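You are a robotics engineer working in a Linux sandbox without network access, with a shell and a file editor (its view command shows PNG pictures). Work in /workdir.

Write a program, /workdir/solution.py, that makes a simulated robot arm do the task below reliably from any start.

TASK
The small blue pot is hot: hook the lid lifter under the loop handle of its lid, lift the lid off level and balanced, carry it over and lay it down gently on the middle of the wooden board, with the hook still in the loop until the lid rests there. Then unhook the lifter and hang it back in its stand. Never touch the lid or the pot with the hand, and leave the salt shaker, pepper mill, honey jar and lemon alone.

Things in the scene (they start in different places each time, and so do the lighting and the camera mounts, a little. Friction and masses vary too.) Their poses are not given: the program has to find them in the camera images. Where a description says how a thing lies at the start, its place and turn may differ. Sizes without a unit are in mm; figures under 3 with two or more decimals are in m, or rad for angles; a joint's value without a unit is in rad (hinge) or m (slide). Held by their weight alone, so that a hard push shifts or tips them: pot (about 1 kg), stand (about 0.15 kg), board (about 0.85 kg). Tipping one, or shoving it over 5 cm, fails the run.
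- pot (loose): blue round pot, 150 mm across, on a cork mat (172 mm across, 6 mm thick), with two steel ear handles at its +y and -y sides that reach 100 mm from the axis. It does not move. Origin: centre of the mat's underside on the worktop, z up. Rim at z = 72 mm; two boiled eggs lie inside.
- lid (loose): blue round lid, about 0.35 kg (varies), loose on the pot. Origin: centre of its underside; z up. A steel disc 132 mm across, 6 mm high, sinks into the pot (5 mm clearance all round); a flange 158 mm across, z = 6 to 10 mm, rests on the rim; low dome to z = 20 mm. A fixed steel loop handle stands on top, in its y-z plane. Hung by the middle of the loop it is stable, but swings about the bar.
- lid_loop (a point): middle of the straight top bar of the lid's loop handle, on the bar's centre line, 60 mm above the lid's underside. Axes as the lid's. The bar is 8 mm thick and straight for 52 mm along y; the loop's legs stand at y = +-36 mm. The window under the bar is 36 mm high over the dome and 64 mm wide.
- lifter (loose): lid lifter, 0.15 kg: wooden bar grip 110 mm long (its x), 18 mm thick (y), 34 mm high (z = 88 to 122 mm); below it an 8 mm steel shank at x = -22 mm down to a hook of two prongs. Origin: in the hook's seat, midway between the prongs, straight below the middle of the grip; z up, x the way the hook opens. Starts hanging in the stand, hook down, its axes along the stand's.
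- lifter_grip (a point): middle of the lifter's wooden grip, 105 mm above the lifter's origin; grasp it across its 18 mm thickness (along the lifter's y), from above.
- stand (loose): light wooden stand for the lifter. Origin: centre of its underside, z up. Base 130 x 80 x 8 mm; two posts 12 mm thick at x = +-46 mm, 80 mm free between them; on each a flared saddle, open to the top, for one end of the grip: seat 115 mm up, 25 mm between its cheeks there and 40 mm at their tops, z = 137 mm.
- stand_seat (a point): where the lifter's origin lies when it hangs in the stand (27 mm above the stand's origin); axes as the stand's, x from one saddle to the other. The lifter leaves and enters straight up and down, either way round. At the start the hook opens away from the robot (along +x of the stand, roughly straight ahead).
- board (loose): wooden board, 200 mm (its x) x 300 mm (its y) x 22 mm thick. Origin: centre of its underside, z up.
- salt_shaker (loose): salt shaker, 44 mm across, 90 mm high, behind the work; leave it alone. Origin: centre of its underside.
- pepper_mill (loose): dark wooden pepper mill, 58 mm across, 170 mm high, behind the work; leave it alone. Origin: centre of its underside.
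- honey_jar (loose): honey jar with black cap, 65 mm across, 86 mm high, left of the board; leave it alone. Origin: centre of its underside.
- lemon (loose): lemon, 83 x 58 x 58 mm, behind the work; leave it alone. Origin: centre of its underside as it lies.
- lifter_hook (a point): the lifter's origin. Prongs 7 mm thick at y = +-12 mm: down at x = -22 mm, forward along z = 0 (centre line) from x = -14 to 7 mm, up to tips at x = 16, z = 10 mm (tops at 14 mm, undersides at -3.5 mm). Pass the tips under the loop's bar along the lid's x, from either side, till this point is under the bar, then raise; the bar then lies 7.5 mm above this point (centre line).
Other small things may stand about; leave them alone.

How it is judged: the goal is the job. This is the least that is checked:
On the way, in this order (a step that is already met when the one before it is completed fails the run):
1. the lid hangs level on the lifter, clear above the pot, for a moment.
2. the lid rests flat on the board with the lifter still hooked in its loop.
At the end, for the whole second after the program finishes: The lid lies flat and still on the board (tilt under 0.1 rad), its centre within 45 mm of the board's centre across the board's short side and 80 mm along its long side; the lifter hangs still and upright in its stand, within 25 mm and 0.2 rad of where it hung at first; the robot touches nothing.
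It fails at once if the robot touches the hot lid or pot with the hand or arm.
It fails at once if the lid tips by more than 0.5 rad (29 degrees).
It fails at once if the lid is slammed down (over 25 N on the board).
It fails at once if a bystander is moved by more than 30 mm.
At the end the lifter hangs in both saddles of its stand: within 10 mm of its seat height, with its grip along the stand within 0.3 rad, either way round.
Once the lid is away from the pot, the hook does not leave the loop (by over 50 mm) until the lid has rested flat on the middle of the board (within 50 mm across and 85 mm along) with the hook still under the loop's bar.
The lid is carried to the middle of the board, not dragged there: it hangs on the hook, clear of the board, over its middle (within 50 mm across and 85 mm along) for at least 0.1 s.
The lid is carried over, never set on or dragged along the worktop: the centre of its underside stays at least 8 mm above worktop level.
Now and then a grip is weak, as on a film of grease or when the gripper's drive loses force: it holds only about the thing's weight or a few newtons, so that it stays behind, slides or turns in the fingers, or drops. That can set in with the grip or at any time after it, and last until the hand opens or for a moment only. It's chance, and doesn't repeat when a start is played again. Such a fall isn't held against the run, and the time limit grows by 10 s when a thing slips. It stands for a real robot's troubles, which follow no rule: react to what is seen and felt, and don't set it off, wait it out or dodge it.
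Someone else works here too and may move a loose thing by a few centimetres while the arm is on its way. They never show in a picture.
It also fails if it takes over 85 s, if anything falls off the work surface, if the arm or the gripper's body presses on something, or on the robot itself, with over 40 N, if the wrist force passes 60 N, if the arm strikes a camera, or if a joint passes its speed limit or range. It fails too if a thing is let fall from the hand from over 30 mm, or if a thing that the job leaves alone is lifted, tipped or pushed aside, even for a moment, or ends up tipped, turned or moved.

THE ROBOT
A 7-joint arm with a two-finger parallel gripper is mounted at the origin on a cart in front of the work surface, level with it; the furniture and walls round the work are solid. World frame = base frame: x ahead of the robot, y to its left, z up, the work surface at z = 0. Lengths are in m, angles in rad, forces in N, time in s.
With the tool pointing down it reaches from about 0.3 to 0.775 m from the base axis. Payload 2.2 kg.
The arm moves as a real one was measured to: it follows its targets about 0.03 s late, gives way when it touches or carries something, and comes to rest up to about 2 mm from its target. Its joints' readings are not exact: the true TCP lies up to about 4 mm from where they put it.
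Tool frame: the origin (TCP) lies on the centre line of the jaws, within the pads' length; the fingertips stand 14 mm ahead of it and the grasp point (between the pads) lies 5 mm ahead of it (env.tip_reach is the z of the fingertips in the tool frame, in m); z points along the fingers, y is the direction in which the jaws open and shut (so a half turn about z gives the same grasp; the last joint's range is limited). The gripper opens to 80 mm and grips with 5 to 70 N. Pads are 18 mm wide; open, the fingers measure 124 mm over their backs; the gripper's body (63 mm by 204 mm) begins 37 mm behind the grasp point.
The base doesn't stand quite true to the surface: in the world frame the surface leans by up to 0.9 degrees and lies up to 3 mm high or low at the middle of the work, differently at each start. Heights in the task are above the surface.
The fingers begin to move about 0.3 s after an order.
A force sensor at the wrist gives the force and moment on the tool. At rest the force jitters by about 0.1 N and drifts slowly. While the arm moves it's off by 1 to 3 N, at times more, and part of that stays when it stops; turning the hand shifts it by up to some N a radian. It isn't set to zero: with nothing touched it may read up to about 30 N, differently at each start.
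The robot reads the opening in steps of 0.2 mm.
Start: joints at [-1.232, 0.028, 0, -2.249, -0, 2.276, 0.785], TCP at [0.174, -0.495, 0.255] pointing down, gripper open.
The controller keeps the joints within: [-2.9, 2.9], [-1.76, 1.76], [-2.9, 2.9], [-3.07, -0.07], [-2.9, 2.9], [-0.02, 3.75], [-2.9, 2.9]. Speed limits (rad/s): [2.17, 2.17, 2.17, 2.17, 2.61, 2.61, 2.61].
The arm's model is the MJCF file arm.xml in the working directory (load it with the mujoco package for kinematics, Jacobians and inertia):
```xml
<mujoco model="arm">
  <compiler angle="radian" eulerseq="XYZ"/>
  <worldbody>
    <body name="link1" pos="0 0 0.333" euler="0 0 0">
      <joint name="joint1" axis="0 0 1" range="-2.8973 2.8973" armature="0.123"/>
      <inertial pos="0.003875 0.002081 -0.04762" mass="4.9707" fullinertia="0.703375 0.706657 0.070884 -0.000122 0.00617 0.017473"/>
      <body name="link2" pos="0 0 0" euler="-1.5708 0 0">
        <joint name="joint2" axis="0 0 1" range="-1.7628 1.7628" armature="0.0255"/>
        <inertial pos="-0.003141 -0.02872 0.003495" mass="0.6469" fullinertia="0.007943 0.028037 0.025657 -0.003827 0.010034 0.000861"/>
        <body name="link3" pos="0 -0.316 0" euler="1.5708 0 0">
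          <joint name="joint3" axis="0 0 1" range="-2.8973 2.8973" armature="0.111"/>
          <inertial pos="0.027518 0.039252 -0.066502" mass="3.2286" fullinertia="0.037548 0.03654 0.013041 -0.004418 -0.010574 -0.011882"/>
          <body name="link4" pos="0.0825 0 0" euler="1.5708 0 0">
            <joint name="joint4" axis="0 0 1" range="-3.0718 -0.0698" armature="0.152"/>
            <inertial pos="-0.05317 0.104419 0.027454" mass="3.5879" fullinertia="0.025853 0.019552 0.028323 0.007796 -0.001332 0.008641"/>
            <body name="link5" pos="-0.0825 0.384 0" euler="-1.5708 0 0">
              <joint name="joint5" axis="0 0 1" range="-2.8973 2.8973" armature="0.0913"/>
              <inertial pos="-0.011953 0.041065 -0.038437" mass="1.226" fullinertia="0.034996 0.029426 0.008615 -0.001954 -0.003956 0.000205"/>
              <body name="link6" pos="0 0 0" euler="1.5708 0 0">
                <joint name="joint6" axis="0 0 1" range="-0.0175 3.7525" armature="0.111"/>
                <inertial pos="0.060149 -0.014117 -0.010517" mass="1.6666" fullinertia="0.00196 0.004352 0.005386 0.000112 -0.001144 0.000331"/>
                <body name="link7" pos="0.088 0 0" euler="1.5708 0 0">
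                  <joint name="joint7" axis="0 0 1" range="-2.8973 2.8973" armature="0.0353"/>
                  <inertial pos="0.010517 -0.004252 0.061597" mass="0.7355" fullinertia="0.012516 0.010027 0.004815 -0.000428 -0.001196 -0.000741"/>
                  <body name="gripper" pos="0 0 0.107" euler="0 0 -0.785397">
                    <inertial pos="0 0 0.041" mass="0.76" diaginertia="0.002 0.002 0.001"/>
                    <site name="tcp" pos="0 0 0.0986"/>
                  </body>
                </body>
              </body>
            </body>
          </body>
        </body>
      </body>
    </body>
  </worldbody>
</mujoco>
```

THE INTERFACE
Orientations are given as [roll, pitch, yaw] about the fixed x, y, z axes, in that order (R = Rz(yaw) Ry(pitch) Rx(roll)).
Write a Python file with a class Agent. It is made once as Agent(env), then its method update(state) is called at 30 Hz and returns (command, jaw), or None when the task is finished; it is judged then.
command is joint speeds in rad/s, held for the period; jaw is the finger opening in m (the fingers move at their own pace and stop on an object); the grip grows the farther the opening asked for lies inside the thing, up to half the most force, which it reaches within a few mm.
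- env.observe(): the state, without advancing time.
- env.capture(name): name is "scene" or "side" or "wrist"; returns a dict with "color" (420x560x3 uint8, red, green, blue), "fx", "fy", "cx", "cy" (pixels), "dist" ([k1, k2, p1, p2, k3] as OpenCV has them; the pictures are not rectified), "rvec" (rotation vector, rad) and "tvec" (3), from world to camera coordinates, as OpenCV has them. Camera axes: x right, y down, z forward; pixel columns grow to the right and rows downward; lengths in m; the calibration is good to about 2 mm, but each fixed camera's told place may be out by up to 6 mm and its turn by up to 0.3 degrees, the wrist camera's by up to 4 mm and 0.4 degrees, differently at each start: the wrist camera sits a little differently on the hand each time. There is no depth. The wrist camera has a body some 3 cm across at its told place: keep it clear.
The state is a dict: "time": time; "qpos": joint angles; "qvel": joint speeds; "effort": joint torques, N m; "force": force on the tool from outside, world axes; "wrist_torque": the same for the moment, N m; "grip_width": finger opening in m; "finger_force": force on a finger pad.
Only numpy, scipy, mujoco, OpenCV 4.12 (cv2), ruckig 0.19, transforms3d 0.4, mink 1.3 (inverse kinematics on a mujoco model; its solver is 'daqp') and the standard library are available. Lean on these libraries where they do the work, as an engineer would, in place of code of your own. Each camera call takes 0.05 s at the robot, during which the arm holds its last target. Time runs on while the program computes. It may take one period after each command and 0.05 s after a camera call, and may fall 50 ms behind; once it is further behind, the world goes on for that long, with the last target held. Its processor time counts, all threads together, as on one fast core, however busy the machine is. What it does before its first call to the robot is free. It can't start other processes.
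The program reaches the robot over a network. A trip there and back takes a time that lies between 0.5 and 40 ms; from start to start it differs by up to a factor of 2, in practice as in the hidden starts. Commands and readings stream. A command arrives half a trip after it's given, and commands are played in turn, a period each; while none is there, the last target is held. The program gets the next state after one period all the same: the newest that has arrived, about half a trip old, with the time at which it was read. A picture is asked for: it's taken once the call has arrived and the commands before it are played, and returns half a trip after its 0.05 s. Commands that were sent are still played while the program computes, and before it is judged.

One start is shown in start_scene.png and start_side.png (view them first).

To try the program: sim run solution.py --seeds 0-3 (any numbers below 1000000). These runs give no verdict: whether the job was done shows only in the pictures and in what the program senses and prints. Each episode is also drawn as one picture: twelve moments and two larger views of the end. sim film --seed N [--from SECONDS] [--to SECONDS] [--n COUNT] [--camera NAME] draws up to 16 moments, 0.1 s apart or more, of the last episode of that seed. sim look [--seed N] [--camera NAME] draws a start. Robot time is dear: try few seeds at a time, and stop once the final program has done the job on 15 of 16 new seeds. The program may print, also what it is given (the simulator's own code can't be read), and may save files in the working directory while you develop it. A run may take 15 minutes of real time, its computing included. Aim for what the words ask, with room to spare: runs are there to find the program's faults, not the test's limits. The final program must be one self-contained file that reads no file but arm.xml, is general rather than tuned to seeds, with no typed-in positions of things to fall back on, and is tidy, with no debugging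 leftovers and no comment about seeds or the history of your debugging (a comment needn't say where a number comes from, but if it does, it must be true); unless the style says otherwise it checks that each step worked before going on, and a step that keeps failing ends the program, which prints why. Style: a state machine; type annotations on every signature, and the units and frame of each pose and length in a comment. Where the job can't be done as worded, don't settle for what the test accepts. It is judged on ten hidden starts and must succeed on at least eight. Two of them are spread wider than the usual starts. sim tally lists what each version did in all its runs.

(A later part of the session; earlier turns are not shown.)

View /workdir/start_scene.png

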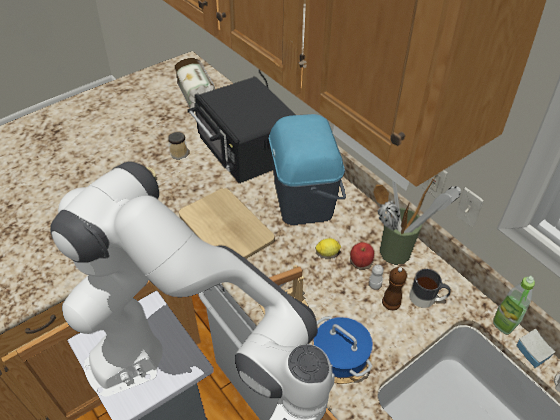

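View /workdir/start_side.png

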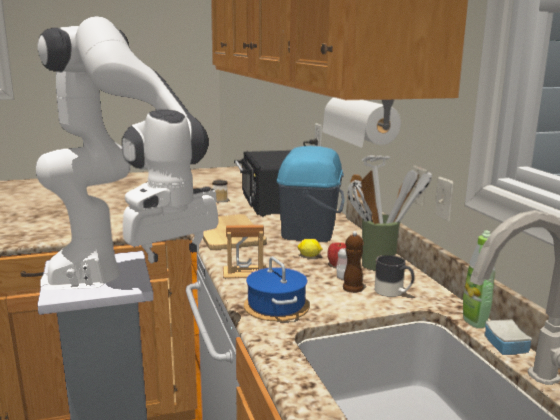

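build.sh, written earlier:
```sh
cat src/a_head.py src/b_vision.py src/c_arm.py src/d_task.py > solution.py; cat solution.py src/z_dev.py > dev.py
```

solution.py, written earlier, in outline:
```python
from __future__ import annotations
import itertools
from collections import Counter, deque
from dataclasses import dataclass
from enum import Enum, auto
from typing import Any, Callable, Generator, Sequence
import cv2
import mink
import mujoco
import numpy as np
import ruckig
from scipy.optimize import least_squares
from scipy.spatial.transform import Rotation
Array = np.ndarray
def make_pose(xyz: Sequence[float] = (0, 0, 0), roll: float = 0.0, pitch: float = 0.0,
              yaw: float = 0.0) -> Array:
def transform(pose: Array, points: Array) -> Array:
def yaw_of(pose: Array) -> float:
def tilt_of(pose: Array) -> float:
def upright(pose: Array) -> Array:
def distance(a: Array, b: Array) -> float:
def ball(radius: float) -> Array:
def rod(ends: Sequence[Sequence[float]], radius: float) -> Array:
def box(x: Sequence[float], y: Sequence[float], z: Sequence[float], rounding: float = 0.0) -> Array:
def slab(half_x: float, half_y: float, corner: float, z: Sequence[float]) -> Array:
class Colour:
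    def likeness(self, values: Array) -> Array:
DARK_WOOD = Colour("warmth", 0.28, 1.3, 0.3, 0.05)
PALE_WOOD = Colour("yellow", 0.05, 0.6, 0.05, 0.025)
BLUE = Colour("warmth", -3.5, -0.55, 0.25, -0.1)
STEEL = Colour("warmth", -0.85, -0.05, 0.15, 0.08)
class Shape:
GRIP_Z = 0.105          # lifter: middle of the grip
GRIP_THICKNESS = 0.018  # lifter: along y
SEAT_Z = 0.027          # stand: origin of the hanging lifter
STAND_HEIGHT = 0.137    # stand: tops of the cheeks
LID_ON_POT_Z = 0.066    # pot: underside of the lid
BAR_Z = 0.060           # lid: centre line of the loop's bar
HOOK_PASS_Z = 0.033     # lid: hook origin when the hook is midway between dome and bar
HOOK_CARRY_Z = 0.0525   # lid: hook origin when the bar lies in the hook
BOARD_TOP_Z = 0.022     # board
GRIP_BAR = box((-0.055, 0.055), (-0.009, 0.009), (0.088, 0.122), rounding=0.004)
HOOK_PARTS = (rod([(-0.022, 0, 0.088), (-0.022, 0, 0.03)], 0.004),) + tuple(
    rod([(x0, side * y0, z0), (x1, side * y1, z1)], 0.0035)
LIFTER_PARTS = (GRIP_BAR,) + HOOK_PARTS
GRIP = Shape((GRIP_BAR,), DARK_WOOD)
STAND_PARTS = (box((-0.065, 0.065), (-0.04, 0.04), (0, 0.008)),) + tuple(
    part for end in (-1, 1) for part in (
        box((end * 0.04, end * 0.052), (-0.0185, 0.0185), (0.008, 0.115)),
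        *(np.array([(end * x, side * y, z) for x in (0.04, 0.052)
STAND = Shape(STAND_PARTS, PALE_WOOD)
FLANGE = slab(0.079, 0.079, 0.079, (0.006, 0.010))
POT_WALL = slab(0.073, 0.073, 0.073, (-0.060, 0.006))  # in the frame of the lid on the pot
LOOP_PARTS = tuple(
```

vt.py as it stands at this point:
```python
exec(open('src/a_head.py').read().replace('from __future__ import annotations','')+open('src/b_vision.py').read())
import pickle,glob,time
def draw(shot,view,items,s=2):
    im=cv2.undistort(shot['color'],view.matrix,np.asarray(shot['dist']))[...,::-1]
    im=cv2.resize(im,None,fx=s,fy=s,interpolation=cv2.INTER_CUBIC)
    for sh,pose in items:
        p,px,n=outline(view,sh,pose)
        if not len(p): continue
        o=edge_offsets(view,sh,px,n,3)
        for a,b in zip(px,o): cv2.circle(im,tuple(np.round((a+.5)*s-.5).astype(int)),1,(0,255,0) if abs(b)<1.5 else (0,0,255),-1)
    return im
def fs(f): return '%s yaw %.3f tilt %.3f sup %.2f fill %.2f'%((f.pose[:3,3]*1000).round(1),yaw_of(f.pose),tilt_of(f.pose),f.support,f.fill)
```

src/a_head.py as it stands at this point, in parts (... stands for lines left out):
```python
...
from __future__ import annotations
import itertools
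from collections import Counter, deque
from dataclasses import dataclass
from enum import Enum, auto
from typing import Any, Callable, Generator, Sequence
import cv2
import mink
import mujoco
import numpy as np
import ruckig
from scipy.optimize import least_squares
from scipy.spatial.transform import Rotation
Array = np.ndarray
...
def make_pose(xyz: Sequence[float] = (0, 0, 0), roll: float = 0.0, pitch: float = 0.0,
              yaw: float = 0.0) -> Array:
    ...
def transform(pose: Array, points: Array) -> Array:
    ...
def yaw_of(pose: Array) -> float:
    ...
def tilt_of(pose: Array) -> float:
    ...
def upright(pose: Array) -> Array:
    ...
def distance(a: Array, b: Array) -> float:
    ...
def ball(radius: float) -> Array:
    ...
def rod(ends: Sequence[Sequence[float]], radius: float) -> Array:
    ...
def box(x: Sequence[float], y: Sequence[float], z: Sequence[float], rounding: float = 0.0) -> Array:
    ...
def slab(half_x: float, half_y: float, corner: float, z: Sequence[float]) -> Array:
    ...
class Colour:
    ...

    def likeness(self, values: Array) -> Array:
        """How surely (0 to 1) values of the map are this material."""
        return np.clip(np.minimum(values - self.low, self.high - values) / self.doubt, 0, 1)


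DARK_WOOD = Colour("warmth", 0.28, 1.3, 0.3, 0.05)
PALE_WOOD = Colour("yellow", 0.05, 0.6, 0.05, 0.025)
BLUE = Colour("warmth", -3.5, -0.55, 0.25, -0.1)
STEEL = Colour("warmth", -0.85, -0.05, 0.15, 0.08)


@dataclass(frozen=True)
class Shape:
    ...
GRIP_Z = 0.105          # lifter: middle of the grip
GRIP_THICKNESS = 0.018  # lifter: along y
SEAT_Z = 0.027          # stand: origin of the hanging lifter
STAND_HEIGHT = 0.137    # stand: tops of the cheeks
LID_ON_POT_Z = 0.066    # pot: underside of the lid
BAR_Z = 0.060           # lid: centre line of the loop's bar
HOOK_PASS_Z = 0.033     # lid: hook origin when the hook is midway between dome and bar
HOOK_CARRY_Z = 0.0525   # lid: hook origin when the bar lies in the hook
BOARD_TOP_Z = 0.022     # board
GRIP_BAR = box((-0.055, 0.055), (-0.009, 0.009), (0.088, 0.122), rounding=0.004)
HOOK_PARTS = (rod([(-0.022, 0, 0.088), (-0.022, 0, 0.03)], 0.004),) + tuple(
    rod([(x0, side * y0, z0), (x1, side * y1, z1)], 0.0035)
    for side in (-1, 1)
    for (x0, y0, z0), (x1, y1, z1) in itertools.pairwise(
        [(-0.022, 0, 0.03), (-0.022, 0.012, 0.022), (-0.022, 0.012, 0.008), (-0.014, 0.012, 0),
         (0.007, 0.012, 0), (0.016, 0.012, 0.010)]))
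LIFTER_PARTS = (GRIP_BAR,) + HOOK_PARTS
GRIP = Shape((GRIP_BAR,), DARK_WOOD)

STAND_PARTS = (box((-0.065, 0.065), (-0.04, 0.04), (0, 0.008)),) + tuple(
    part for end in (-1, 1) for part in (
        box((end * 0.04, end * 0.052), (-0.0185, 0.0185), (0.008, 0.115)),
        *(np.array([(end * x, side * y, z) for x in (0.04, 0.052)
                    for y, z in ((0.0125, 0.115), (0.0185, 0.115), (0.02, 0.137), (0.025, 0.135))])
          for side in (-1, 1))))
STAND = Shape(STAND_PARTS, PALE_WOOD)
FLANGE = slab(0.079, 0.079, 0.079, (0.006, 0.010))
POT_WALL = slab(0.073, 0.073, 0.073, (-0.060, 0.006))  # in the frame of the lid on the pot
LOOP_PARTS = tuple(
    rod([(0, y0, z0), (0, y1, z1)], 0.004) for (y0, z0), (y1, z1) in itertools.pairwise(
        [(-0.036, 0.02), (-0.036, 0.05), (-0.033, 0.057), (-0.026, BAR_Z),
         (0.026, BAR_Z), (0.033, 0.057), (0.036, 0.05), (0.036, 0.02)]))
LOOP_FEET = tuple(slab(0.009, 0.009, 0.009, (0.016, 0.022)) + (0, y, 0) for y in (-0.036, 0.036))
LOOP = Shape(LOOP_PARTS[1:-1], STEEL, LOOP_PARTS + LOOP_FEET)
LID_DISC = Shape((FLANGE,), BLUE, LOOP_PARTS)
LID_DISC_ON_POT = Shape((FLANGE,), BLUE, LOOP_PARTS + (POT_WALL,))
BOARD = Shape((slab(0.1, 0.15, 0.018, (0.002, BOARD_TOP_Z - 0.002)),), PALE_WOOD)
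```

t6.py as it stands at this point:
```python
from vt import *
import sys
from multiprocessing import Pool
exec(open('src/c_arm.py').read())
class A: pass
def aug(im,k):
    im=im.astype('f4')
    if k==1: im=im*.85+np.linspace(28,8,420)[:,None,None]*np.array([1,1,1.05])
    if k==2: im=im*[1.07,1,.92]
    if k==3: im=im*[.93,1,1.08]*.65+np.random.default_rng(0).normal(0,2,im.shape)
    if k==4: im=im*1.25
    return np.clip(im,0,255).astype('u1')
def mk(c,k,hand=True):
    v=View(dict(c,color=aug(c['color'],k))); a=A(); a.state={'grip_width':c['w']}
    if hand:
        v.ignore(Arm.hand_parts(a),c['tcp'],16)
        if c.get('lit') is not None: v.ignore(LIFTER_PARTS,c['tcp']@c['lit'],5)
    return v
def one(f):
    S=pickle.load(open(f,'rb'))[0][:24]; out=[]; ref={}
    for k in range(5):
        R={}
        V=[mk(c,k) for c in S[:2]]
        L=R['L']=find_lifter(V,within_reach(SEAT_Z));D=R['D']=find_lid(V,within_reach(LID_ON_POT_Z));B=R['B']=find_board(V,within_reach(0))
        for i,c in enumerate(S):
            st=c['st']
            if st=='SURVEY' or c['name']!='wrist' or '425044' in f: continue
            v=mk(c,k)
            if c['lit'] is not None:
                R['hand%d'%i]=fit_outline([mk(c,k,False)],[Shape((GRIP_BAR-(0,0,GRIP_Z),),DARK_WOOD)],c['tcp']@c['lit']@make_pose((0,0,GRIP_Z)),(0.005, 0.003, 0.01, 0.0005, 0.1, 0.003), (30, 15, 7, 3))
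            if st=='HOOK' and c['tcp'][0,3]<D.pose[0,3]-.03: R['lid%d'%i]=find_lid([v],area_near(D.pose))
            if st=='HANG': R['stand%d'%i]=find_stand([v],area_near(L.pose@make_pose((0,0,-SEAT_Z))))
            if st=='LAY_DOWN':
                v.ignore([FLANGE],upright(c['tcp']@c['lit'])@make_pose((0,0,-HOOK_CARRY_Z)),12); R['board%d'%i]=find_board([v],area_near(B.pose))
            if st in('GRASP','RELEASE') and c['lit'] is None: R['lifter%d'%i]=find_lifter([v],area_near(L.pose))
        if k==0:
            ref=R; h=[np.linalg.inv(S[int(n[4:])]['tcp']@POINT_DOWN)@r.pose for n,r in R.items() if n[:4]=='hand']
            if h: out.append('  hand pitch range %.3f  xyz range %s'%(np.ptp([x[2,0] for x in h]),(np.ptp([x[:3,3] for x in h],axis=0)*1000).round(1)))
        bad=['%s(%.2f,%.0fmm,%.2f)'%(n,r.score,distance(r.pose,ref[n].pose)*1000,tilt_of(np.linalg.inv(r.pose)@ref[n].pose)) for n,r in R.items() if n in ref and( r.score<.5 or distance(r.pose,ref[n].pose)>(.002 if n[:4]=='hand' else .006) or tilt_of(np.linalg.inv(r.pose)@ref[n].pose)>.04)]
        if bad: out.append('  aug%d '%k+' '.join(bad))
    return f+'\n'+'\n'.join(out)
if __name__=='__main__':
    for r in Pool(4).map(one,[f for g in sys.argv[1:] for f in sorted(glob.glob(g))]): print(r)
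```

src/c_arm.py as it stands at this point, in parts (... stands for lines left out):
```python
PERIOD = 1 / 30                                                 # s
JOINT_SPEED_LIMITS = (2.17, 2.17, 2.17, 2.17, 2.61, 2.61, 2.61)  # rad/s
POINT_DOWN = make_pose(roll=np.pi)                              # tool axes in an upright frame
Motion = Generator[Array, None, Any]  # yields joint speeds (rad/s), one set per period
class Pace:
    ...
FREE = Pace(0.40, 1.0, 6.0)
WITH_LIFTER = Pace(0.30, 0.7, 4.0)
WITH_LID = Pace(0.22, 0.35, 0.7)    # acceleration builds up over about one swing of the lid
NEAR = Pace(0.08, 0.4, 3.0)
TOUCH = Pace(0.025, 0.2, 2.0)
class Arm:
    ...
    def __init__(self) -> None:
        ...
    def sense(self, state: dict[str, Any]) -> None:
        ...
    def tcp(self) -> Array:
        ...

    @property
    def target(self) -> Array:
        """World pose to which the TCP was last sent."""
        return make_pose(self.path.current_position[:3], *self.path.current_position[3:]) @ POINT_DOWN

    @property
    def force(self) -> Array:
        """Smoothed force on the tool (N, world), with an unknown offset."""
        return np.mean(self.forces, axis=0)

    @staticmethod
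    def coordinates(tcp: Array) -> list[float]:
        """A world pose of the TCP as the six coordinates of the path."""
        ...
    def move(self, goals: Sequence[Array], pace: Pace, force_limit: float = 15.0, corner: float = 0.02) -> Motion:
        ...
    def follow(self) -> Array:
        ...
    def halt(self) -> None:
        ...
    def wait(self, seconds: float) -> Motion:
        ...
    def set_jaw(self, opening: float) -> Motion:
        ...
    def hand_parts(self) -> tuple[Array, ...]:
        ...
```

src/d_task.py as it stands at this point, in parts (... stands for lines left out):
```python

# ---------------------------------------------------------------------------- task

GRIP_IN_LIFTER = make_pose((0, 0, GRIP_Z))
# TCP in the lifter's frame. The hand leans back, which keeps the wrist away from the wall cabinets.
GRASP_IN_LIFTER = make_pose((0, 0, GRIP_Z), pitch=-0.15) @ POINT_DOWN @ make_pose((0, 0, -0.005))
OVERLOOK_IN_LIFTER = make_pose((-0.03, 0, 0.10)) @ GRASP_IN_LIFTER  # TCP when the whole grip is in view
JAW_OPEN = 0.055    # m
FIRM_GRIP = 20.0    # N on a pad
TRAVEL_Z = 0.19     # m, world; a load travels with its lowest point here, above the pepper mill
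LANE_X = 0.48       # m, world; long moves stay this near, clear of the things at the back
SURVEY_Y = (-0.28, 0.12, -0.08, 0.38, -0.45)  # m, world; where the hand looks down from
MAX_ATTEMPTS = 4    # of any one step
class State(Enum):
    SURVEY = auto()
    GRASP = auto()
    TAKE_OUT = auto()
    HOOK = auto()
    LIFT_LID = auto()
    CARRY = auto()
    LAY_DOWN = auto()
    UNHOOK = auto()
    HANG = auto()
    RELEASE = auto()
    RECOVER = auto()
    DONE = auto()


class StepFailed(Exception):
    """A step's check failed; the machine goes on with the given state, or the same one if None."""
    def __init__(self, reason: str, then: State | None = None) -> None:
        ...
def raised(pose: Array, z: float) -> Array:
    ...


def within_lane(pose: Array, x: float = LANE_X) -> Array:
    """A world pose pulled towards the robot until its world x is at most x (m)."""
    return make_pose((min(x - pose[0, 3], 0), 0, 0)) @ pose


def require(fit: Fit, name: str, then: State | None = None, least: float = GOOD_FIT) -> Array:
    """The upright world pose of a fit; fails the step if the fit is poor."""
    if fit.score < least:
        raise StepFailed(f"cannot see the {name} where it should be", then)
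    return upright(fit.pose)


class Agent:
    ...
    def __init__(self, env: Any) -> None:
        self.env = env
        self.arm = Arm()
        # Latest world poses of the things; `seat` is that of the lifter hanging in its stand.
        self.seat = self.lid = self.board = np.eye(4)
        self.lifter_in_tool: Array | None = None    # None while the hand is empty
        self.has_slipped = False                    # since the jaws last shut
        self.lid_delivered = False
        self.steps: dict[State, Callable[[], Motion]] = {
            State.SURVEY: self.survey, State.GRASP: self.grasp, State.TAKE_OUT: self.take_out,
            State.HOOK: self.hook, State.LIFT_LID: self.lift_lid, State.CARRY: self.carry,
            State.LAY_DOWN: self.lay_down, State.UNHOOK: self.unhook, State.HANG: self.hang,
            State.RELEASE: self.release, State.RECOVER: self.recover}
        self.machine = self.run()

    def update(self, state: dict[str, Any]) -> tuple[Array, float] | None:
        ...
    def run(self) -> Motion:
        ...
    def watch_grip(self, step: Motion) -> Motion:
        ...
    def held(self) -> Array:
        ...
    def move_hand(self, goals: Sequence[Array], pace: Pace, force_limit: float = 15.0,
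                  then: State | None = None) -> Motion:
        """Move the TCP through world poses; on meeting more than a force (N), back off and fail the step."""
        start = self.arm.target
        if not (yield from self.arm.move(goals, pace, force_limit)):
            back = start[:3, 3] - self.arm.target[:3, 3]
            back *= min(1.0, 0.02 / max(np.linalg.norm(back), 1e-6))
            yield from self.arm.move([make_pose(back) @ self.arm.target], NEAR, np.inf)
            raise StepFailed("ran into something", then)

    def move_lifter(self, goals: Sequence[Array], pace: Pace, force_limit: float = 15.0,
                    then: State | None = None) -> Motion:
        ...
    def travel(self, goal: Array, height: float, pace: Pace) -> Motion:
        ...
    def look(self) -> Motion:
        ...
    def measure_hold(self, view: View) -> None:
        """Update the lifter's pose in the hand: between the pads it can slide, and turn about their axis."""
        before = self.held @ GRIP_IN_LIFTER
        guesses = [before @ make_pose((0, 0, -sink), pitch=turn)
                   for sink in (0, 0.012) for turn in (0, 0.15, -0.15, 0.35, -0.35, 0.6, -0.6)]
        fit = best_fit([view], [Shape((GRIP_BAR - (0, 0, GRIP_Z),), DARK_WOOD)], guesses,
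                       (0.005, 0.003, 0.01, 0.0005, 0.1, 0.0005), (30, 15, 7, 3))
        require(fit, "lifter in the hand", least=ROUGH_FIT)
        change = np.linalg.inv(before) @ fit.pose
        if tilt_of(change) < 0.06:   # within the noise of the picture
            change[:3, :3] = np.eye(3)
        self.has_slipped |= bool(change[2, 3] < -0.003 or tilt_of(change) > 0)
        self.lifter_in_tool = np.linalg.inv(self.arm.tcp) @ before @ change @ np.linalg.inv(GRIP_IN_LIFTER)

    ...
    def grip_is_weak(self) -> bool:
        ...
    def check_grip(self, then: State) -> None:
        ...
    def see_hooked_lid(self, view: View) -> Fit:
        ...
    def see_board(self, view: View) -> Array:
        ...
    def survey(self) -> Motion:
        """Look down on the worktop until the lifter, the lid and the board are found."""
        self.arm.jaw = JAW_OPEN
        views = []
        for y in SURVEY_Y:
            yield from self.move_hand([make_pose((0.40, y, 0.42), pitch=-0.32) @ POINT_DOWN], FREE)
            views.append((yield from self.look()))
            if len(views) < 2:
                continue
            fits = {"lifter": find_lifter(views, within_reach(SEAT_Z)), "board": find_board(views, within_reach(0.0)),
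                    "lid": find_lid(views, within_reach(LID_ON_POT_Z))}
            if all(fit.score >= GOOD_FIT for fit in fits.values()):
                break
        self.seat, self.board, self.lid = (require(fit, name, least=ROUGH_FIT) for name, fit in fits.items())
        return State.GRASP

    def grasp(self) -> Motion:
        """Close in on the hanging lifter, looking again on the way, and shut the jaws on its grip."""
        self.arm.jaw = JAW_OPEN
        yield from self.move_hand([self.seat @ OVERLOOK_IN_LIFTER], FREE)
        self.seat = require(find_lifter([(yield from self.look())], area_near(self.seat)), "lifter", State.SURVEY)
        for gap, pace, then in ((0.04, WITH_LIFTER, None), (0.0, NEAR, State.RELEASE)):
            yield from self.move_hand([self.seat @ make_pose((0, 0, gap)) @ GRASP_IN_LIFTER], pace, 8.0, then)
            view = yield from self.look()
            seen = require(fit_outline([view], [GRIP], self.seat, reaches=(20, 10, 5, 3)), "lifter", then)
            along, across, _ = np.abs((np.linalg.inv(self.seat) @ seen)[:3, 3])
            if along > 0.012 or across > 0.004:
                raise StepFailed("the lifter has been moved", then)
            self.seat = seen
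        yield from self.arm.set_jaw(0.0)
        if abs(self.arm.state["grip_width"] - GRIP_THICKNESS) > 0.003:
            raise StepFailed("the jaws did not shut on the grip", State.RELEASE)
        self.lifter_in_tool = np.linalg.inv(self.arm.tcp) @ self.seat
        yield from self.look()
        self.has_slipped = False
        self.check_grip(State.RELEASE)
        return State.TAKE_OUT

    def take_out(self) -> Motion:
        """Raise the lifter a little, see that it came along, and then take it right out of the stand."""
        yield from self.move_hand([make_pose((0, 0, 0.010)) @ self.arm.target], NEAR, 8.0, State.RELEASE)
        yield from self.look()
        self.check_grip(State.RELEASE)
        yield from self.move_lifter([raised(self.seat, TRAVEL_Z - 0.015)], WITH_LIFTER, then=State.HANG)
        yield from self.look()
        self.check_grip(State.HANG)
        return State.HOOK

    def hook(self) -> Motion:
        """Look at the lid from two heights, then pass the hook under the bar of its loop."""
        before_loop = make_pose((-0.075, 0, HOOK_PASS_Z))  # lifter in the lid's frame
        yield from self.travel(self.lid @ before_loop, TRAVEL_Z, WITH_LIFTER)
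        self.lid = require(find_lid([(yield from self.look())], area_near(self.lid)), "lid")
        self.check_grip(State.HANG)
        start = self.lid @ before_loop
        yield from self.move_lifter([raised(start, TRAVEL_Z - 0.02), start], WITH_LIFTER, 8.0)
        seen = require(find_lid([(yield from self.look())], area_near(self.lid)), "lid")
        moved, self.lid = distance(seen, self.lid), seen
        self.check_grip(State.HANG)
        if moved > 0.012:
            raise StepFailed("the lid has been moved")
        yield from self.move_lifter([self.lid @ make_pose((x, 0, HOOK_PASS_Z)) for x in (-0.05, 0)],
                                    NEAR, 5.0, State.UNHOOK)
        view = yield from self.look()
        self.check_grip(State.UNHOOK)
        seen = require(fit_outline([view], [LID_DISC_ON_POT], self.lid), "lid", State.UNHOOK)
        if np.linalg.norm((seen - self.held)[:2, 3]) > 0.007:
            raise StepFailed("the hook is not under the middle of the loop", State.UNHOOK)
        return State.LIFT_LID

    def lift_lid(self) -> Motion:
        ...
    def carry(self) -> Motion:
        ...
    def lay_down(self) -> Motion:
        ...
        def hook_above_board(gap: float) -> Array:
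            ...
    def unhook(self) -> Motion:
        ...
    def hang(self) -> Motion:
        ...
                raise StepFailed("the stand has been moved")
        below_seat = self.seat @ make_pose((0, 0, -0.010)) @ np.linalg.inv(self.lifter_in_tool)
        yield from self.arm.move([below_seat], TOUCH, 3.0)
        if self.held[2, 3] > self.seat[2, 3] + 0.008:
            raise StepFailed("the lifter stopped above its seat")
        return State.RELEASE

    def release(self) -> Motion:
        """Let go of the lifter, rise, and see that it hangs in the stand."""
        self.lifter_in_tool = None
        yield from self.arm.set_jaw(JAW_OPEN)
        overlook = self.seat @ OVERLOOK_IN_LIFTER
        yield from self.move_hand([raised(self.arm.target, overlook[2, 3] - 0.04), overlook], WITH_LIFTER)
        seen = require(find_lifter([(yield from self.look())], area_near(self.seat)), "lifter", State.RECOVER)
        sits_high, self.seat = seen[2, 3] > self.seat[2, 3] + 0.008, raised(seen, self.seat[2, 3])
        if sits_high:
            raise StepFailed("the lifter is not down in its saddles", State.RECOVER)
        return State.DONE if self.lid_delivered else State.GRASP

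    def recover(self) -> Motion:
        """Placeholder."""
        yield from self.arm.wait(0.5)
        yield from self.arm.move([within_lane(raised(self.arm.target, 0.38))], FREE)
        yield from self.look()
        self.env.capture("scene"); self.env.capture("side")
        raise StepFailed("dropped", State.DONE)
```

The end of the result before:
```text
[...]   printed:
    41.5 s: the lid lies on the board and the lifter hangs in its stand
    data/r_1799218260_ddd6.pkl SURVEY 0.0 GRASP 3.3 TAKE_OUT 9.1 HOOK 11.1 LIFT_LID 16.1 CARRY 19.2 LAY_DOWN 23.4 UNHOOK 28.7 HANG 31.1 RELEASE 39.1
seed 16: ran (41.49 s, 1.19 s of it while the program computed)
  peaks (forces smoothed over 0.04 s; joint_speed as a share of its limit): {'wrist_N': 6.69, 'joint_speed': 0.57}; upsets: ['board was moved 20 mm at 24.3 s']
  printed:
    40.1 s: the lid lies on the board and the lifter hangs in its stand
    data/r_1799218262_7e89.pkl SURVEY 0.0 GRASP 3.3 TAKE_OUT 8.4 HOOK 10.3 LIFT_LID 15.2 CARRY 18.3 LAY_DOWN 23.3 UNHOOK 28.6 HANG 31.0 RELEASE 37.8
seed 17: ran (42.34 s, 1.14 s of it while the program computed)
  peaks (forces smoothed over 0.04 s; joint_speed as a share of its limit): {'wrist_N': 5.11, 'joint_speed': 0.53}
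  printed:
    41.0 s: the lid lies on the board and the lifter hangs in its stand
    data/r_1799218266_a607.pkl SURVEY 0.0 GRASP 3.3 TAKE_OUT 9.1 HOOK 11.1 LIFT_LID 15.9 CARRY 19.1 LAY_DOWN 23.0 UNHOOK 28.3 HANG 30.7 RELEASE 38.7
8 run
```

```bash
cd /workdir; cat > marg.py <<'E'
from vt import *
import sys
for f in sorted(glob.glob(sys.argv[1])):
    S,L=pickle.load(open(f,'rb')); mins={}; last={}
    for c in S:
        best={}
        for sh,pose,sup,fill,us in c['fits']:
            hand=sh[0][0][0][:,2].min()<-0.01
            n='hand' if hand else 'lid' if len(sh)==2 else 'stand' if len(sh[0][0])>3 else 'disc' if sh[0][1][-1]<0 else 'grip' if sh[0][0][0][:,2].min()>.05 else 'board'
            if n not in best or sup*fill>best[n][0]: best[n]=(sup*fill,pose)
        for n,(s,p) in best.items(): mins[n]=min(mins.get(n,1),s); last[c['st'],n]=p
    def seg(st): 
        x=[l for l in L if l[1]==st and l[4] is not None]; return np.array([(l[2]@l[4])[2,3] for l in x]),np.array([l[0]['force'] for l in x])
    try:
        z,F=seg('LIFT_LID'); i=np.argmax(F[:,2]<F[0,2]-2); up=z[i]-last['HOOK','lid'][2,3]-HOOK_CARRY_Z
        z,F=seg('LAY_DOWN'); i=len(z)-np.argmax(F[::-1,2]<F[-1,2]-2); dn=z[i]-last['LAY_DOWN','disc'][2,3]-HOOK_CARRY_Z; pk=F[i-2:,2].max()-F[-1,2]
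        z,F=seg('UNHOOK'); uh=np.abs(F-F[0]).max()
        off=(np.linalg.inv(last['LAY_DOWN','board'])@last['UNHOOK','disc'])[:3,3]*1000
        c=[c for c in S if c['st']=='LIFT_LID'][-1]; h=(np.linalg.inv(c['tcp']@c['lit'])@last['LIFT_LID','disc'])[:3,3]*1000
        print(f[-8:-4],{k:round(v,2) for k,v in mins.items()},'up %.1f dn %.1f pk %.1f unhookF %.1f'%(up*1e3,dn*1e3,pk,uh),'on hook',h.round(),'off',off.round(),'seat',((last['RELEASE','grip']-last['GRASP','grip'])[:3,3]*1000).round(), 'minFF',min(l[0]['finger_force'] for l in L if l[4] is not None))
    except Exception as e: print(f,mins,repr(e))
E
python marg.py 'data/r_*'; python rep.py data/r_1799218259_bc8d.pkl 4:24 >/dev/null
```

View /workdir/m.png

```text
8faa {'grip': 0.78, 'board': 0.9, 'disc': 0.92, 'lid': 0.9, 'hand': 0.8, 'stand': 0.79} up 2.4 dn 2.4 pk 0.4 unhookF 2.1 on hook [ -2.  -0. -55.] off [-4.  0. 20.] seat [ 2.  5. -0.] minFF 34.99636709690094
a44d {'grip': 0.83, 'board': 0.94, 'disc': 0.68, 'lid': 0.53, 'hand': 0.89, 'stand': 0.84} up 2.4 dn 2.3 pk 0.1 unhookF 1.8 on hook [ -1.  -0. -56.] off [-3. -0. 20.] seat [ 3.  1. -1.] minFF 34.94998812675476
bada {'grip': 0.92, 'board': 0.96, 'disc': 0.84, 'lid': 0.84, 'hand': 0.93, 'stand': 0.89} up 2.6 dn 2.8 pk 0.4 unhookF 2.3 on hook [ -1.   0. -56.] off [-3.  0. 19.] seat [ 2.  5. -1.] minFF 34.97950494289398
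ec7e {'grip': 0.62, 'board': 0.94, 'disc': 0.89, 'lid': 0.89, 'hand': 0.74, 'stand': 0.88} up 1.2 dn 1.4 pk 0.8 unhookF 1.8 on hook [ -1.  -0. -54.] off [-3. -1. 20.] seat [ 3.  4. -1.] minFF 34.99083638191223
bc8d {'grip': 0.64, 'board': 0.91, 'disc': 0.92, 'lid': 0.89, 'hand': 0.31, 'stand': 0.85} up 1.7 dn 1.5 pk 0.4 unhookF 1.7 on hook [ -1.   0. -55.] off [-3.  1. 20.] seat [ 3.  4. -3.] minFF 34.99666750431061
ddd6 {'grip': 0.7, 'board': 0.95, 'disc': 0.73, 'lid': 0.73, 'hand': 0.9, 'stand': 0.71} up 2.6 dn 1.4 pk 0.4 unhookF 1.9 on hook [ -0.   1. -55.] off [-3.  1. 19.] seat [ 1.  4. -1.] minFF 34.87307667732239
7e89 {'grip': 0.71, 'board': 0.95, 'disc': 0.92, 'lid': 0.91, 'hand': 0.77, 'stand': 0.88} up 1.9 dn 0.3 pk 0.7 unhookF 1.8 on hook [  0.  -0. -54.] off [-2. -0. 20.] seat [1. 2. 0.] minFF 34.98078525066376
a607 {'grip': 0.84, 'board': 0.97, 'disc': 0.56, 'lid': 0.51, 'hand': 0.82, 'stand': 0.83} up 2.6 dn 1.9 pk 0.5 unhookF 1.7 on hook [ -2.   1. -55.] off [-3.  1. 19.] seat [ 4.  1. -3.] minFF 34.92578566074371
```

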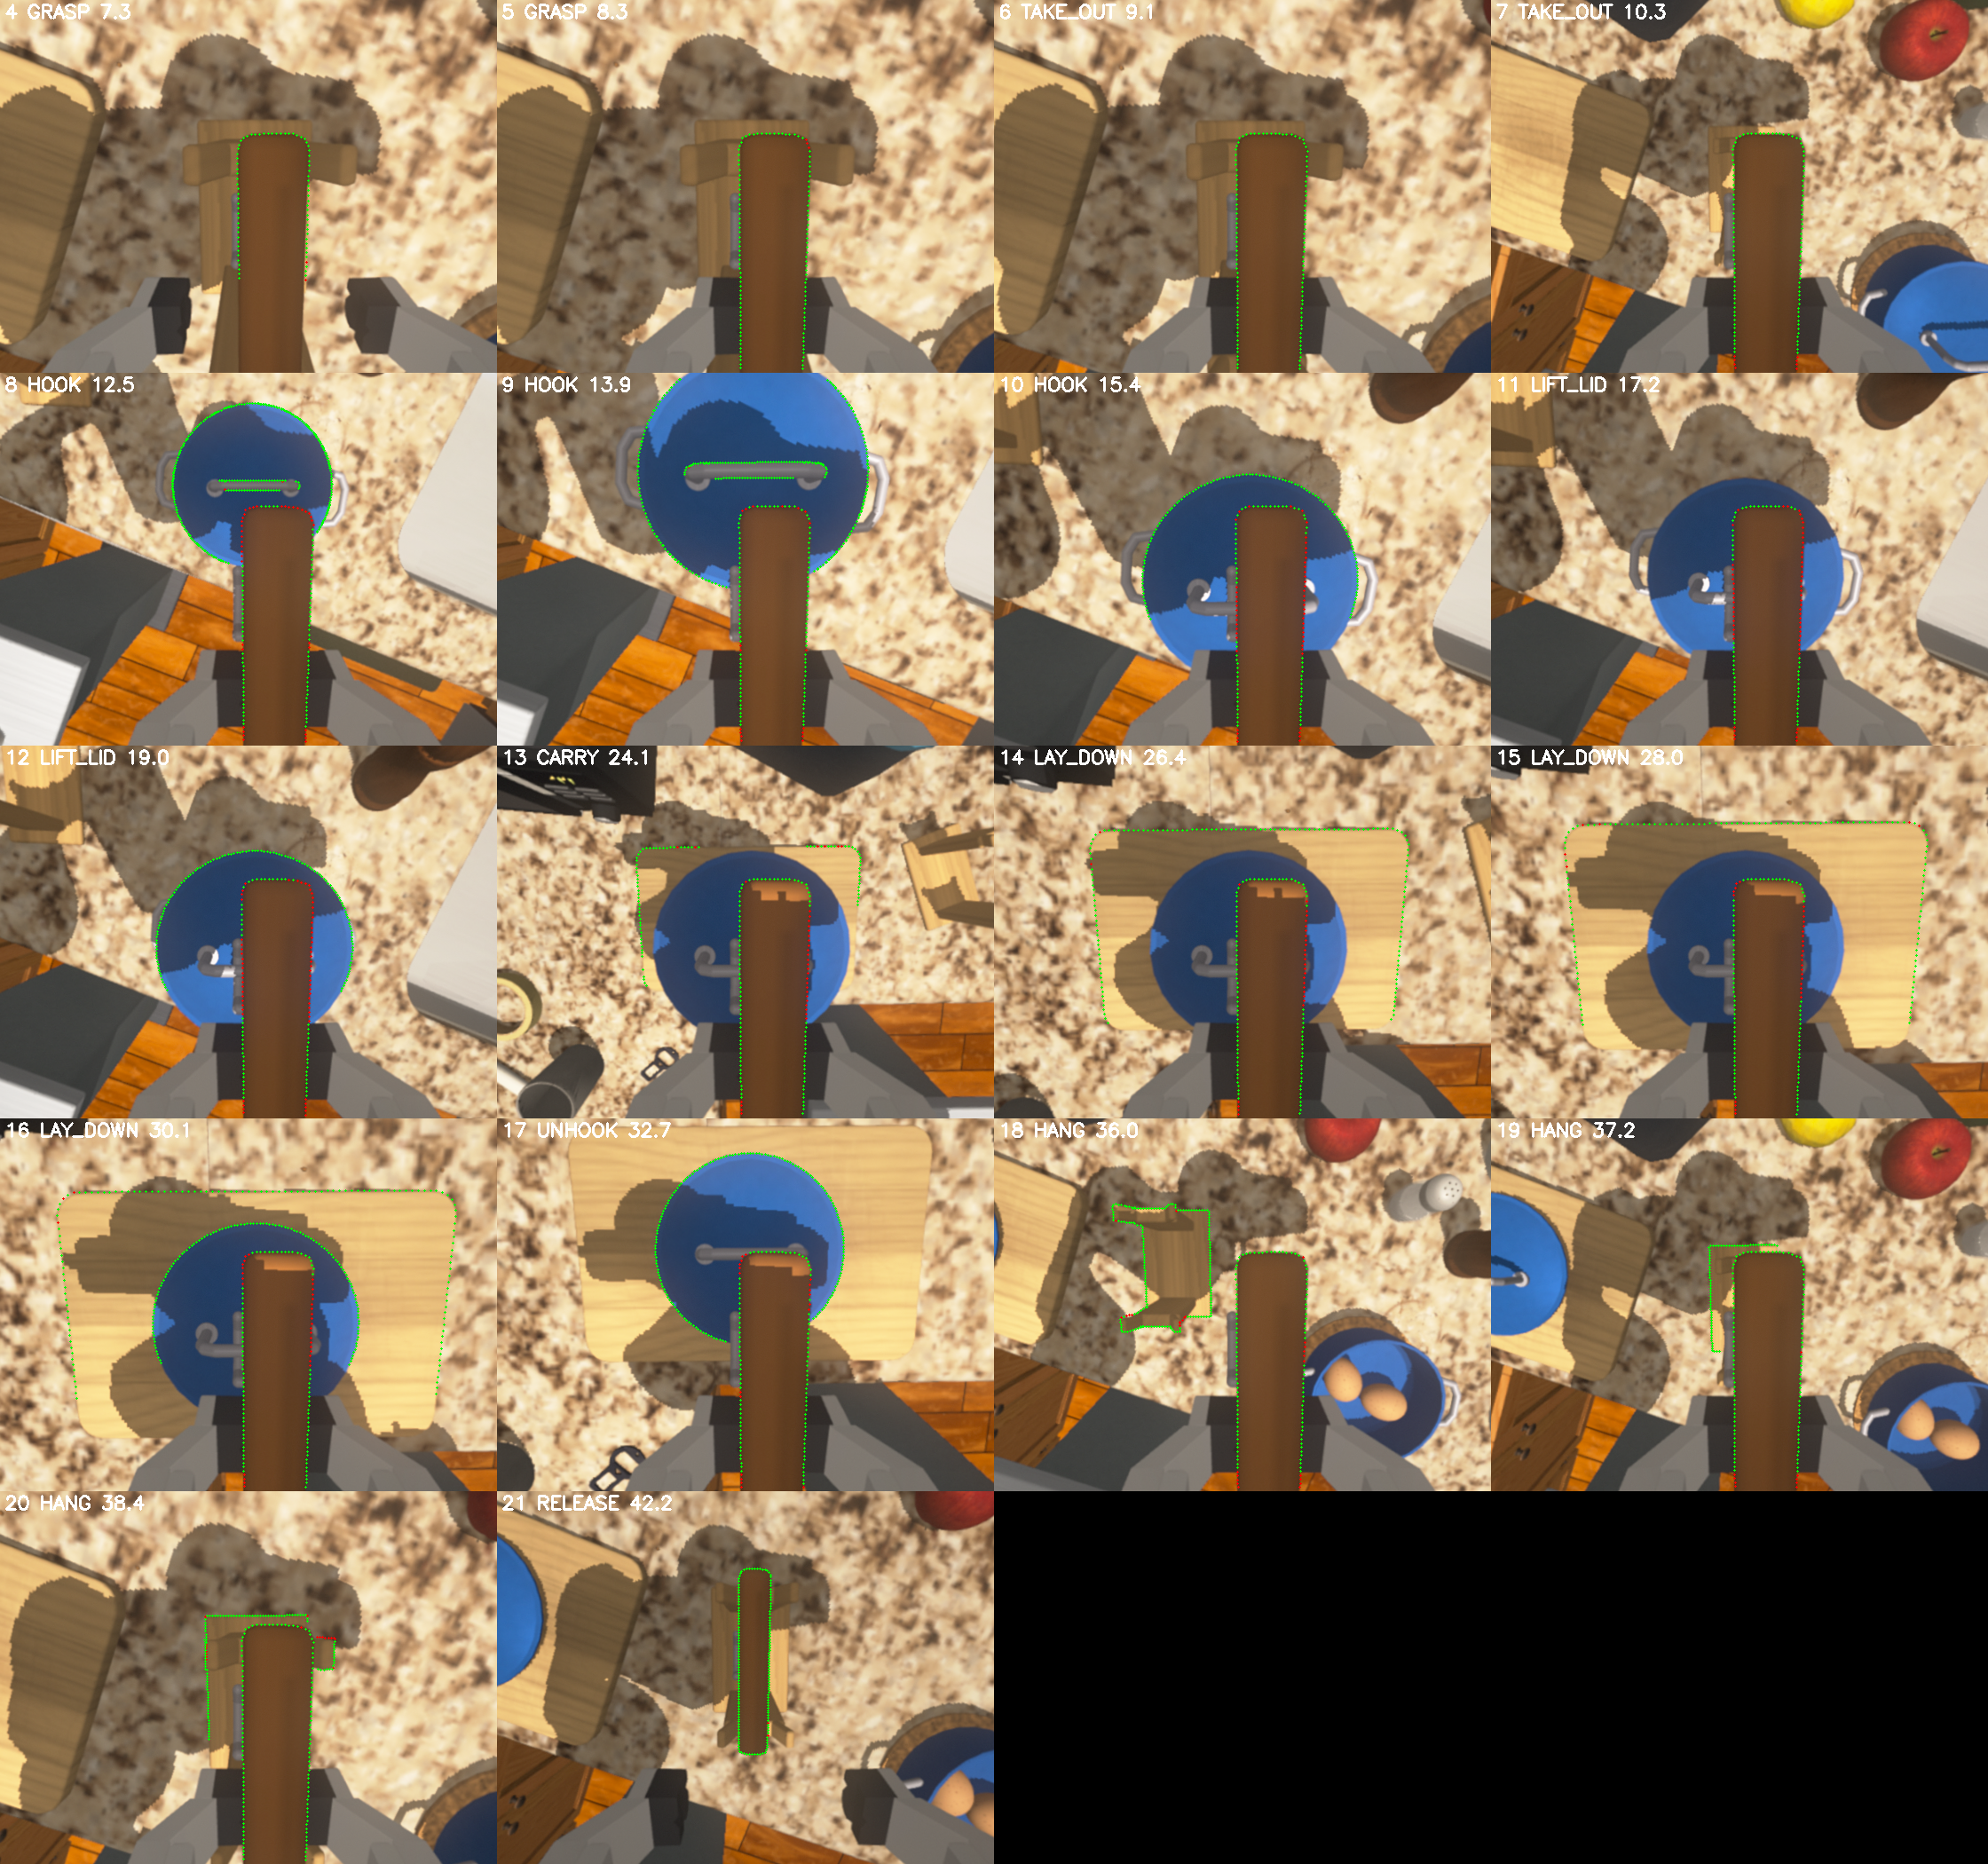

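```bash
cd /workdir; python - <<'E'
def rep(a,b):
    global s
    assert a in s,a
    s=s.replace(a,b)
s=open('src/a_head.py').read()
rep('''PALE_WOOD =''','''DARK_WOOD_CLOSE = Colour("warmth", -0.1, 1.9, 0.8, 0.05)   # in the hand, where glare may wash it out
PALE_WOOD =''')
rep('''GRIP = Shape((GRIP_BAR,), DARK_WOOD)
''','''GRIP = Shape((GRIP_BAR,), DARK_WOOD)
HELD_GRIP = Shape((GRIP_BAR - (0, 0, GRIP_Z),), DARK_WOOD_CLOSE)  # about the middle of the grip
''')
open('src/a_head.py','w').write(s)
s=open('src/c_arm.py').read()
rep('''    @property
    def force(''','''    @property
    def shortfall(self) -> float:
        """How far (m) the joints' limits keep the TCP from its target."""
        return distance(self.commanded.get_transform_frame_to_world("tcp", "site").as_matrix(), self.target)

    @property
    def force(''')
open('src/c_arm.py','w').write(s)
s=open('src/d_task.py').read()
rep("[Shape((GRIP_BAR - (0, 0, GRIP_Z),), DARK_WOOD)]","[HELD_GRIP]")
rep('''            raise StepFailed("ran into something", then)
''','''            raise StepFailed("ran into something", then)
        if self.arm.shortfall > 0.01:
            raise StepFailed("out of reach", then)
''')
rep("    HANG = auto()\n","    FIND_STAND = auto()\n    HANG = auto()\n")
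rep('''State.UNHOOK: self.unhook, State.HANG: self.hang,
            State.RELEASE''','''State.UNHOOK: self.unhook, State.FIND_STAND: self.return_to_stand,
            State.HANG: self.hang, State.RELEASE''')
s=s.replace("FIND_STAND","RETURN")
rep('"lifter", State.SURVEY)','"lifter", State.RECOVER)')
rep('''        self.check_grip(State.HANG)
        return State.HOOK''','''        self.check_grip(State.HANG)
        return State.RETURN if self.lid_delivered else State.HOOK''')
a=s.index("    def hook(");b=s.index("    def hang(")
s=s[:a]+s[a:b].replace("State.HANG","State.RETURN")+'''    def return_to_stand(self) -> Motion:
        """Take the lifter back, and find the stand from beside it, where the grip does not hide it."""
        beside = within_lane(self.seat @ make_pose((-0.04, -0.08, 0)), LANE_X + 0.05)
        yield from self.travel(beside, TRAVEL_Z, WITH_LIFTER)
        stand = require(find_stand([(yield from self.look())], area_near(self.seat @ STAND_IN_SEAT)), "stand")
        self.seat = raised(stand, self.seat[2, 3])
        return State.HANG

    def hang(self) -> Motion:
        """Lower the lifter into its saddles, looking at the stand on the way and feeling for the seat."""
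        for z in (TRAVEL_Z - 0.015, self.seat[2, 3] + 0.03):
            yield from self.move_lifter([raised(self.seat, z)], WITH_LIFTER, 7.0, State.RETURN)
            fit = fit_outline([(yield from self.look())], [STAND], self.seat @ STAND_IN_SEAT,
                              (0.01, 0.01, 0.002, 0.001, 0.001, 0.02))
            seen = raised(require(fit, "stand", State.RETURN), self.seat[2, 3])
            if distance(seen, self.seat) > 0.010:
                raise StepFailed("the stand has been moved", State.RETURN)
            self.seat = seen
        tool_in_lifter = np.linalg.inv(self.lifter_in_tool)
        yield from self.arm.move([self.seat @ make_pose((0, 0, z)) @ tool_in_lifter for z in (0.018, -0.010)],
                                 TOUCH, 3.0, corner=0.005)
        if self.held[2, 3] > self.seat[2, 3] + 0.008:
            raise StepFailed("the lifter stopped above its seat", State.RETURN)
        return State.RELEASE

'''+s[s.index("    def release("):]
rep('''raise StepFailed("the lifter is not down in its saddles", State.RECOVER)''','''raise StepFailed("the lifter is not down in its saddles", State.GRASP)''')
rep("GRIP_IN_LIFTER = make_pose((0, 0, GRIP_Z))\n","GRIP_IN_LIFTER = make_pose((0, 0, GRIP_Z))\nSTAND_IN_SEAT = make_pose((0, 0, -SEAT_Z))\n")
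rep('''make_pose((0.40, y, 0.42), pitch=-0.32) @ POINT_DOWN''','''lookout(y)''')
rep('''def require(''','''def lookout(y: float) -> Array:
    """World pose of the TCP from which the camera looks straight down on the worktop at world y (m)."""
    return make_pose((0.40, y, 0.42), pitch=-0.32) @ POINT_DOWN


def require(''')
s=s[:s.index("    def recover(")]+'''    def recover(self) -> Motion:
        """Rise and look for the lost lifter; the job can only go on if it is in its stand."""
        self.arm.jaw = JAW_OPEN
        yield from self.arm.wait(0.6)
        start = self.arm.target
        yield from self.move_hand([raised(start, max(start[2, 3], TRAVEL_Z + 0.06)), lookout(self.seat[1, 3])], FREE)
        fit = find_lifter([(yield from self.look())], area_near(self.seat, 0.12))
        if fit.score < GOOD_FIT:
            raise StepFailed("the lifter is not in its stand, the only place it can be taken from", State.DONE)
        self.seat = raised(upright(fit.pose), self.seat[2, 3])
        return State.RELEASE if self.lid_delivered else State.GRASP
'''
open('src/d_task.py','w').write(s)
s=open('t6.py').read()
s=s.replace("Shape((GRIP_BAR-(0,0,GRIP_Z),),DARK_WOOD)","HELD_GRIP").replace("if st=='HANG'","if st=='HANG' and c['tcp'][2,3]>.29 or st=='RETURN'")
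open('t6.py','w').write(s)
E
sh build.sh; OMP_NUM_THREADS=1 python t6.py 'data/r_*'
cat > kin.py <<'E'
from solution import *
def go(a,goals,pace,st):
    for v in a.move(goals,pace):
        q=a.commanded.q; st[0]=max(st[0],a.shortfall); st[1]=max(st[1],np.max(np.abs(v)/JOINT_SPEED_LIMITS)); st[2]=min(st[2],q[3]); st[4]=max(st[4],abs(q[6]))
        T=a.target; top=transform(T,(0,0,-.288))
        if top[2]+.01>.527 and top[1]>-.37: st[3]=max(st[3],top[0]+.046)
for kind,xs,ys,yaws in (('pot',(.39,.6),(-.4,0,.12),(-1,0,1)),('stand',(.39,.61),(-.48,0,.12),(-1.2,0,1.2))):
  for x,y,w in itertools.product(xs,ys,yaws):
    a=Arm(); a.sense(dict(qpos=np.array([-1.232,.028,0,-2.249,0,2.276,.785]),force=np.zeros(3))); st=[0,0,0,0,0]
    go(a,[lookout(-.28),lookout(.12)],FREE,st); G=GRASP_IN_LIFTER
    if kind=='pot':
        l=make_pose((x,y,.066),yaw=w); b=l@make_pose((-.075,0,.033))
        for g in (raised(b,.19),b,l@make_pose((0,0,.033)),raised(l,.2425),make_pose((.45,.35,.2425))): go(a,[g@G],WITH_LIFTER,st)
    else:
        s=make_pose((x,y,.027),yaw=w); go(a,[s@OVERLOOK_IN_LIFTER],FREE,st)
        for g in (s,raised(s,.175),raised(within_lane(s@make_pose((-.04,-.08,0)),.53),.19)): go(a,[g@G],WITH_LIFTER,st)
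    print(kind,x,y,w,'short %.3f speed %.2f q4 %.2f wrist_x %.3f q7 %.2f'%tuple(st))
E
python kin.py
```

```text
data/r_1799218218_8faa.pkl
  hand pitch range 0.014  xyz range [0.2 0.1 0.4]
  aug1 L(0.45,0mm,0.00) lifter2(0.80,15mm,0.00)
data/r_1799218218_a44d.pkl
  hand pitch range 0.012  xyz range [0.2 0.2 0.4]
  aug1 L(0.45,0mm,0.00)
  aug4 D(0.50,0mm,0.00)
data/r_1799218218_bada.pkl
  hand pitch range 0.004  xyz range [0.1 0.1 0.2]
data/r_1799218218_ec7e.pkl
  hand pitch range 0.011  xyz range [0.1 0.1 0.6]
  aug1 L(0.16,7mm,0.00)
data/r_1799218259_bc8d.pkl
  hand pitch range 0.009  xyz range [0.2 0.1 0.4]
  aug1 L(0.19,2mm,0.00) lifter2(0.01,0mm,0.00) lifter3(0.17,2mm,0.00) lifter4(0.16,2mm,0.00) hand5(0.67,3mm,0.00) hand6(0.67,3mm,0.00) hand7(0.56,2mm,0.01) hand20(0.68,2mm,0.00) lifter21(0.01,29mm,0.00)
data/r_1799218260_ddd6.pkl
  hand pitch range 0.014  xyz range [0.3 0.1 0.5]
  aug1 L(0.43,252mm,0.00) lifter2(0.00,162mm,0.00) lifter3(0.00,318mm,0.00) lifter4(0.00,318mm,0.00) stand18(0.00,263mm,0.01) lifter21(0.00,162mm,0.00)
data/r_1799218262_7e89.pkl
  hand pitch range 0.017  xyz range [0.8 0.2 2.3]
  aug1 L(0.23,2mm,0.00)
data/r_1799218266_a607.pkl
  hand pitch range 0.003  xyz range [0.1 0.1 0.4]
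  aug1 L(0.35,14mm,0.00)
  aug2 D(0.43,0mm,0.00)
  aug4 D(0.45,0mm,0.00)
pot 0.39 -0.4 -1 short 0.000 speed 0.52 q4 -2.67 wrist_x 0.452 q7 1.53
pot 0.39 -0.4 0 short 0.000 speed 0.52 q4 -2.69 wrist_x 0.452 q7 1.53
pot 0.39 -0.4 1 short 0.000 speed 0.60 q4 -2.64 wrist_x 0.452 q7 1.53
pot 0.39 0 -1 short 0.000 speed 0.52 q4 -2.86 wrist_x 0.452 q7 2.19
pot 0.39 0 0 short 0.003 speed 0.52 q4 -3.04 wrist_x 0.452 q7 1.53
pot 0.39 0 1 short 0.000 speed 0.75 q4 -2.86 wrist_x 0.452 q7 1.53
pot 0.39 0.12 -1 short 0.000 speed 0.61 q4 -2.71 wrist_x 0.452 q7 2.49
pot 0.39 0.12 0 short 0.000 speed 0.52 q4 -2.98 wrist_x 0.452 q7 1.53
pot 0.39 0.12 1 short 0.000 speed 0.73 q4 -2.90 wrist_x 0.452 q7 1.53
pot 0.6 -0.4 -1 short 0.000 speed 0.52 q4 -2.58 wrist_x 0.622 q7 1.53
pot 0.6 -0.4 0 short 0.000 speed 0.52 q4 -2.58 wrist_x 0.595 q7 1.53
pot 0.6 -0.4 1 short 0.000 speed 0.62 q4 -2.58 wrist_x 0.605 q7 1.53
pot 0.6 0 -1 short 0.000 speed 0.52 q4 -2.58 wrist_x 0.622 q7 2.08
pot 0.6 0 0 short 0.000 speed 0.52 q4 -2.58 wrist_x 0.602 q7 1.53
pot 0.6 0 1 short 0.000 speed 0.75 q4 -2.58 wrist_x 0.622 q7 1.53
pot 0.6 0.12 -1 short 0.000 speed 0.52 q4 -2.58 wrist_x 0.622 q7 2.28
pot 0.6 0.12 0 short 0.000 speed 0.52 q4 -2.58 wrist_x 0.602 q7 1.53
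pot 0.6 0.12 1 short 0.000 speed 0.75 q4 -2.58 wrist_x 0.622 q7 1.53
stand 0.39 -0.48 -1.2 short 0.000 speed 0.52 q4 -2.67 wrist_x 0.404 q7 1.22
stand 0.39 -0.48 0 short 0.000 speed 0.52 q4 -2.68 wrist_x 0.361 q7 1.17
stand 0.39 -0.48 1.2 short 0.000 speed 0.75 q4 -2.66 wrist_x 0.392 q7 1.45
stand 0.39 0 -1.2 short 0.000 speed 0.63 q4 -2.88 wrist_x 0.420 q7 2.32
stand 0.39 0 0 short 0.000 speed 0.52 q4 -2.90 wrist_x 0.392 q7 1.17
stand 0.39 0 1.2 short 0.000 speed 0.75 q4 -2.79 wrist_x 0.480 q7 1.17
stand 0.39 0.12 -1.2 short 0.000 speed 0.73 q4 -2.78 wrist_x 0.420 q7 2.60
stand 0.39 0.12 0 short 0.000 speed 0.52 q4 -2.83 wrist_x 0.392 q7 1.23
stand 0.39 0.12 1.2 short 0.000 speed 0.75 q4 -2.77 wrist_x 0.480 q7 1.17
stand 0.61 -0.48 -1.2 short 0.000 speed 0.67 q4 -2.58 wrist_x 0.611 q7 1.41
stand 0.61 -0.48 0 short 0.000 speed 0.67 q4 -2.58 wrist_x 0.539 q7 1.17
stand 0.61 -0.48 1.2 short 0.011 speed 0.75 q4 -2.58 wrist_x 0.550 q7 1.26
stand 0.61 0 -1.2 short 0.000 speed 0.55 q4 -2.58 wrist_x 0.640 q7 2.19
stand 0.61 0 0 short 0.000 speed 0.71 q4 -2.58 wrist_x 0.612 q7 1.17
stand 0.61 0 1.2 short 0.048 speed 0.75 q4 -2.58 wrist_x 0.640 q7 1.17
stand 0.61 0.12 -1.2 short 0.000 speed 0.66 q4 -2.58 wrist_x 0.640 q7 2.38
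stand 0.61 0.12 0 short 0.000 speed 0.72 q4 -2.58 wrist_x 0.612 q7 1.17
stand 0.61 0.12 1.2 short 0.016 speed 0.75 q4 -2.58 wrist_x 0.640 q7 1.17
```

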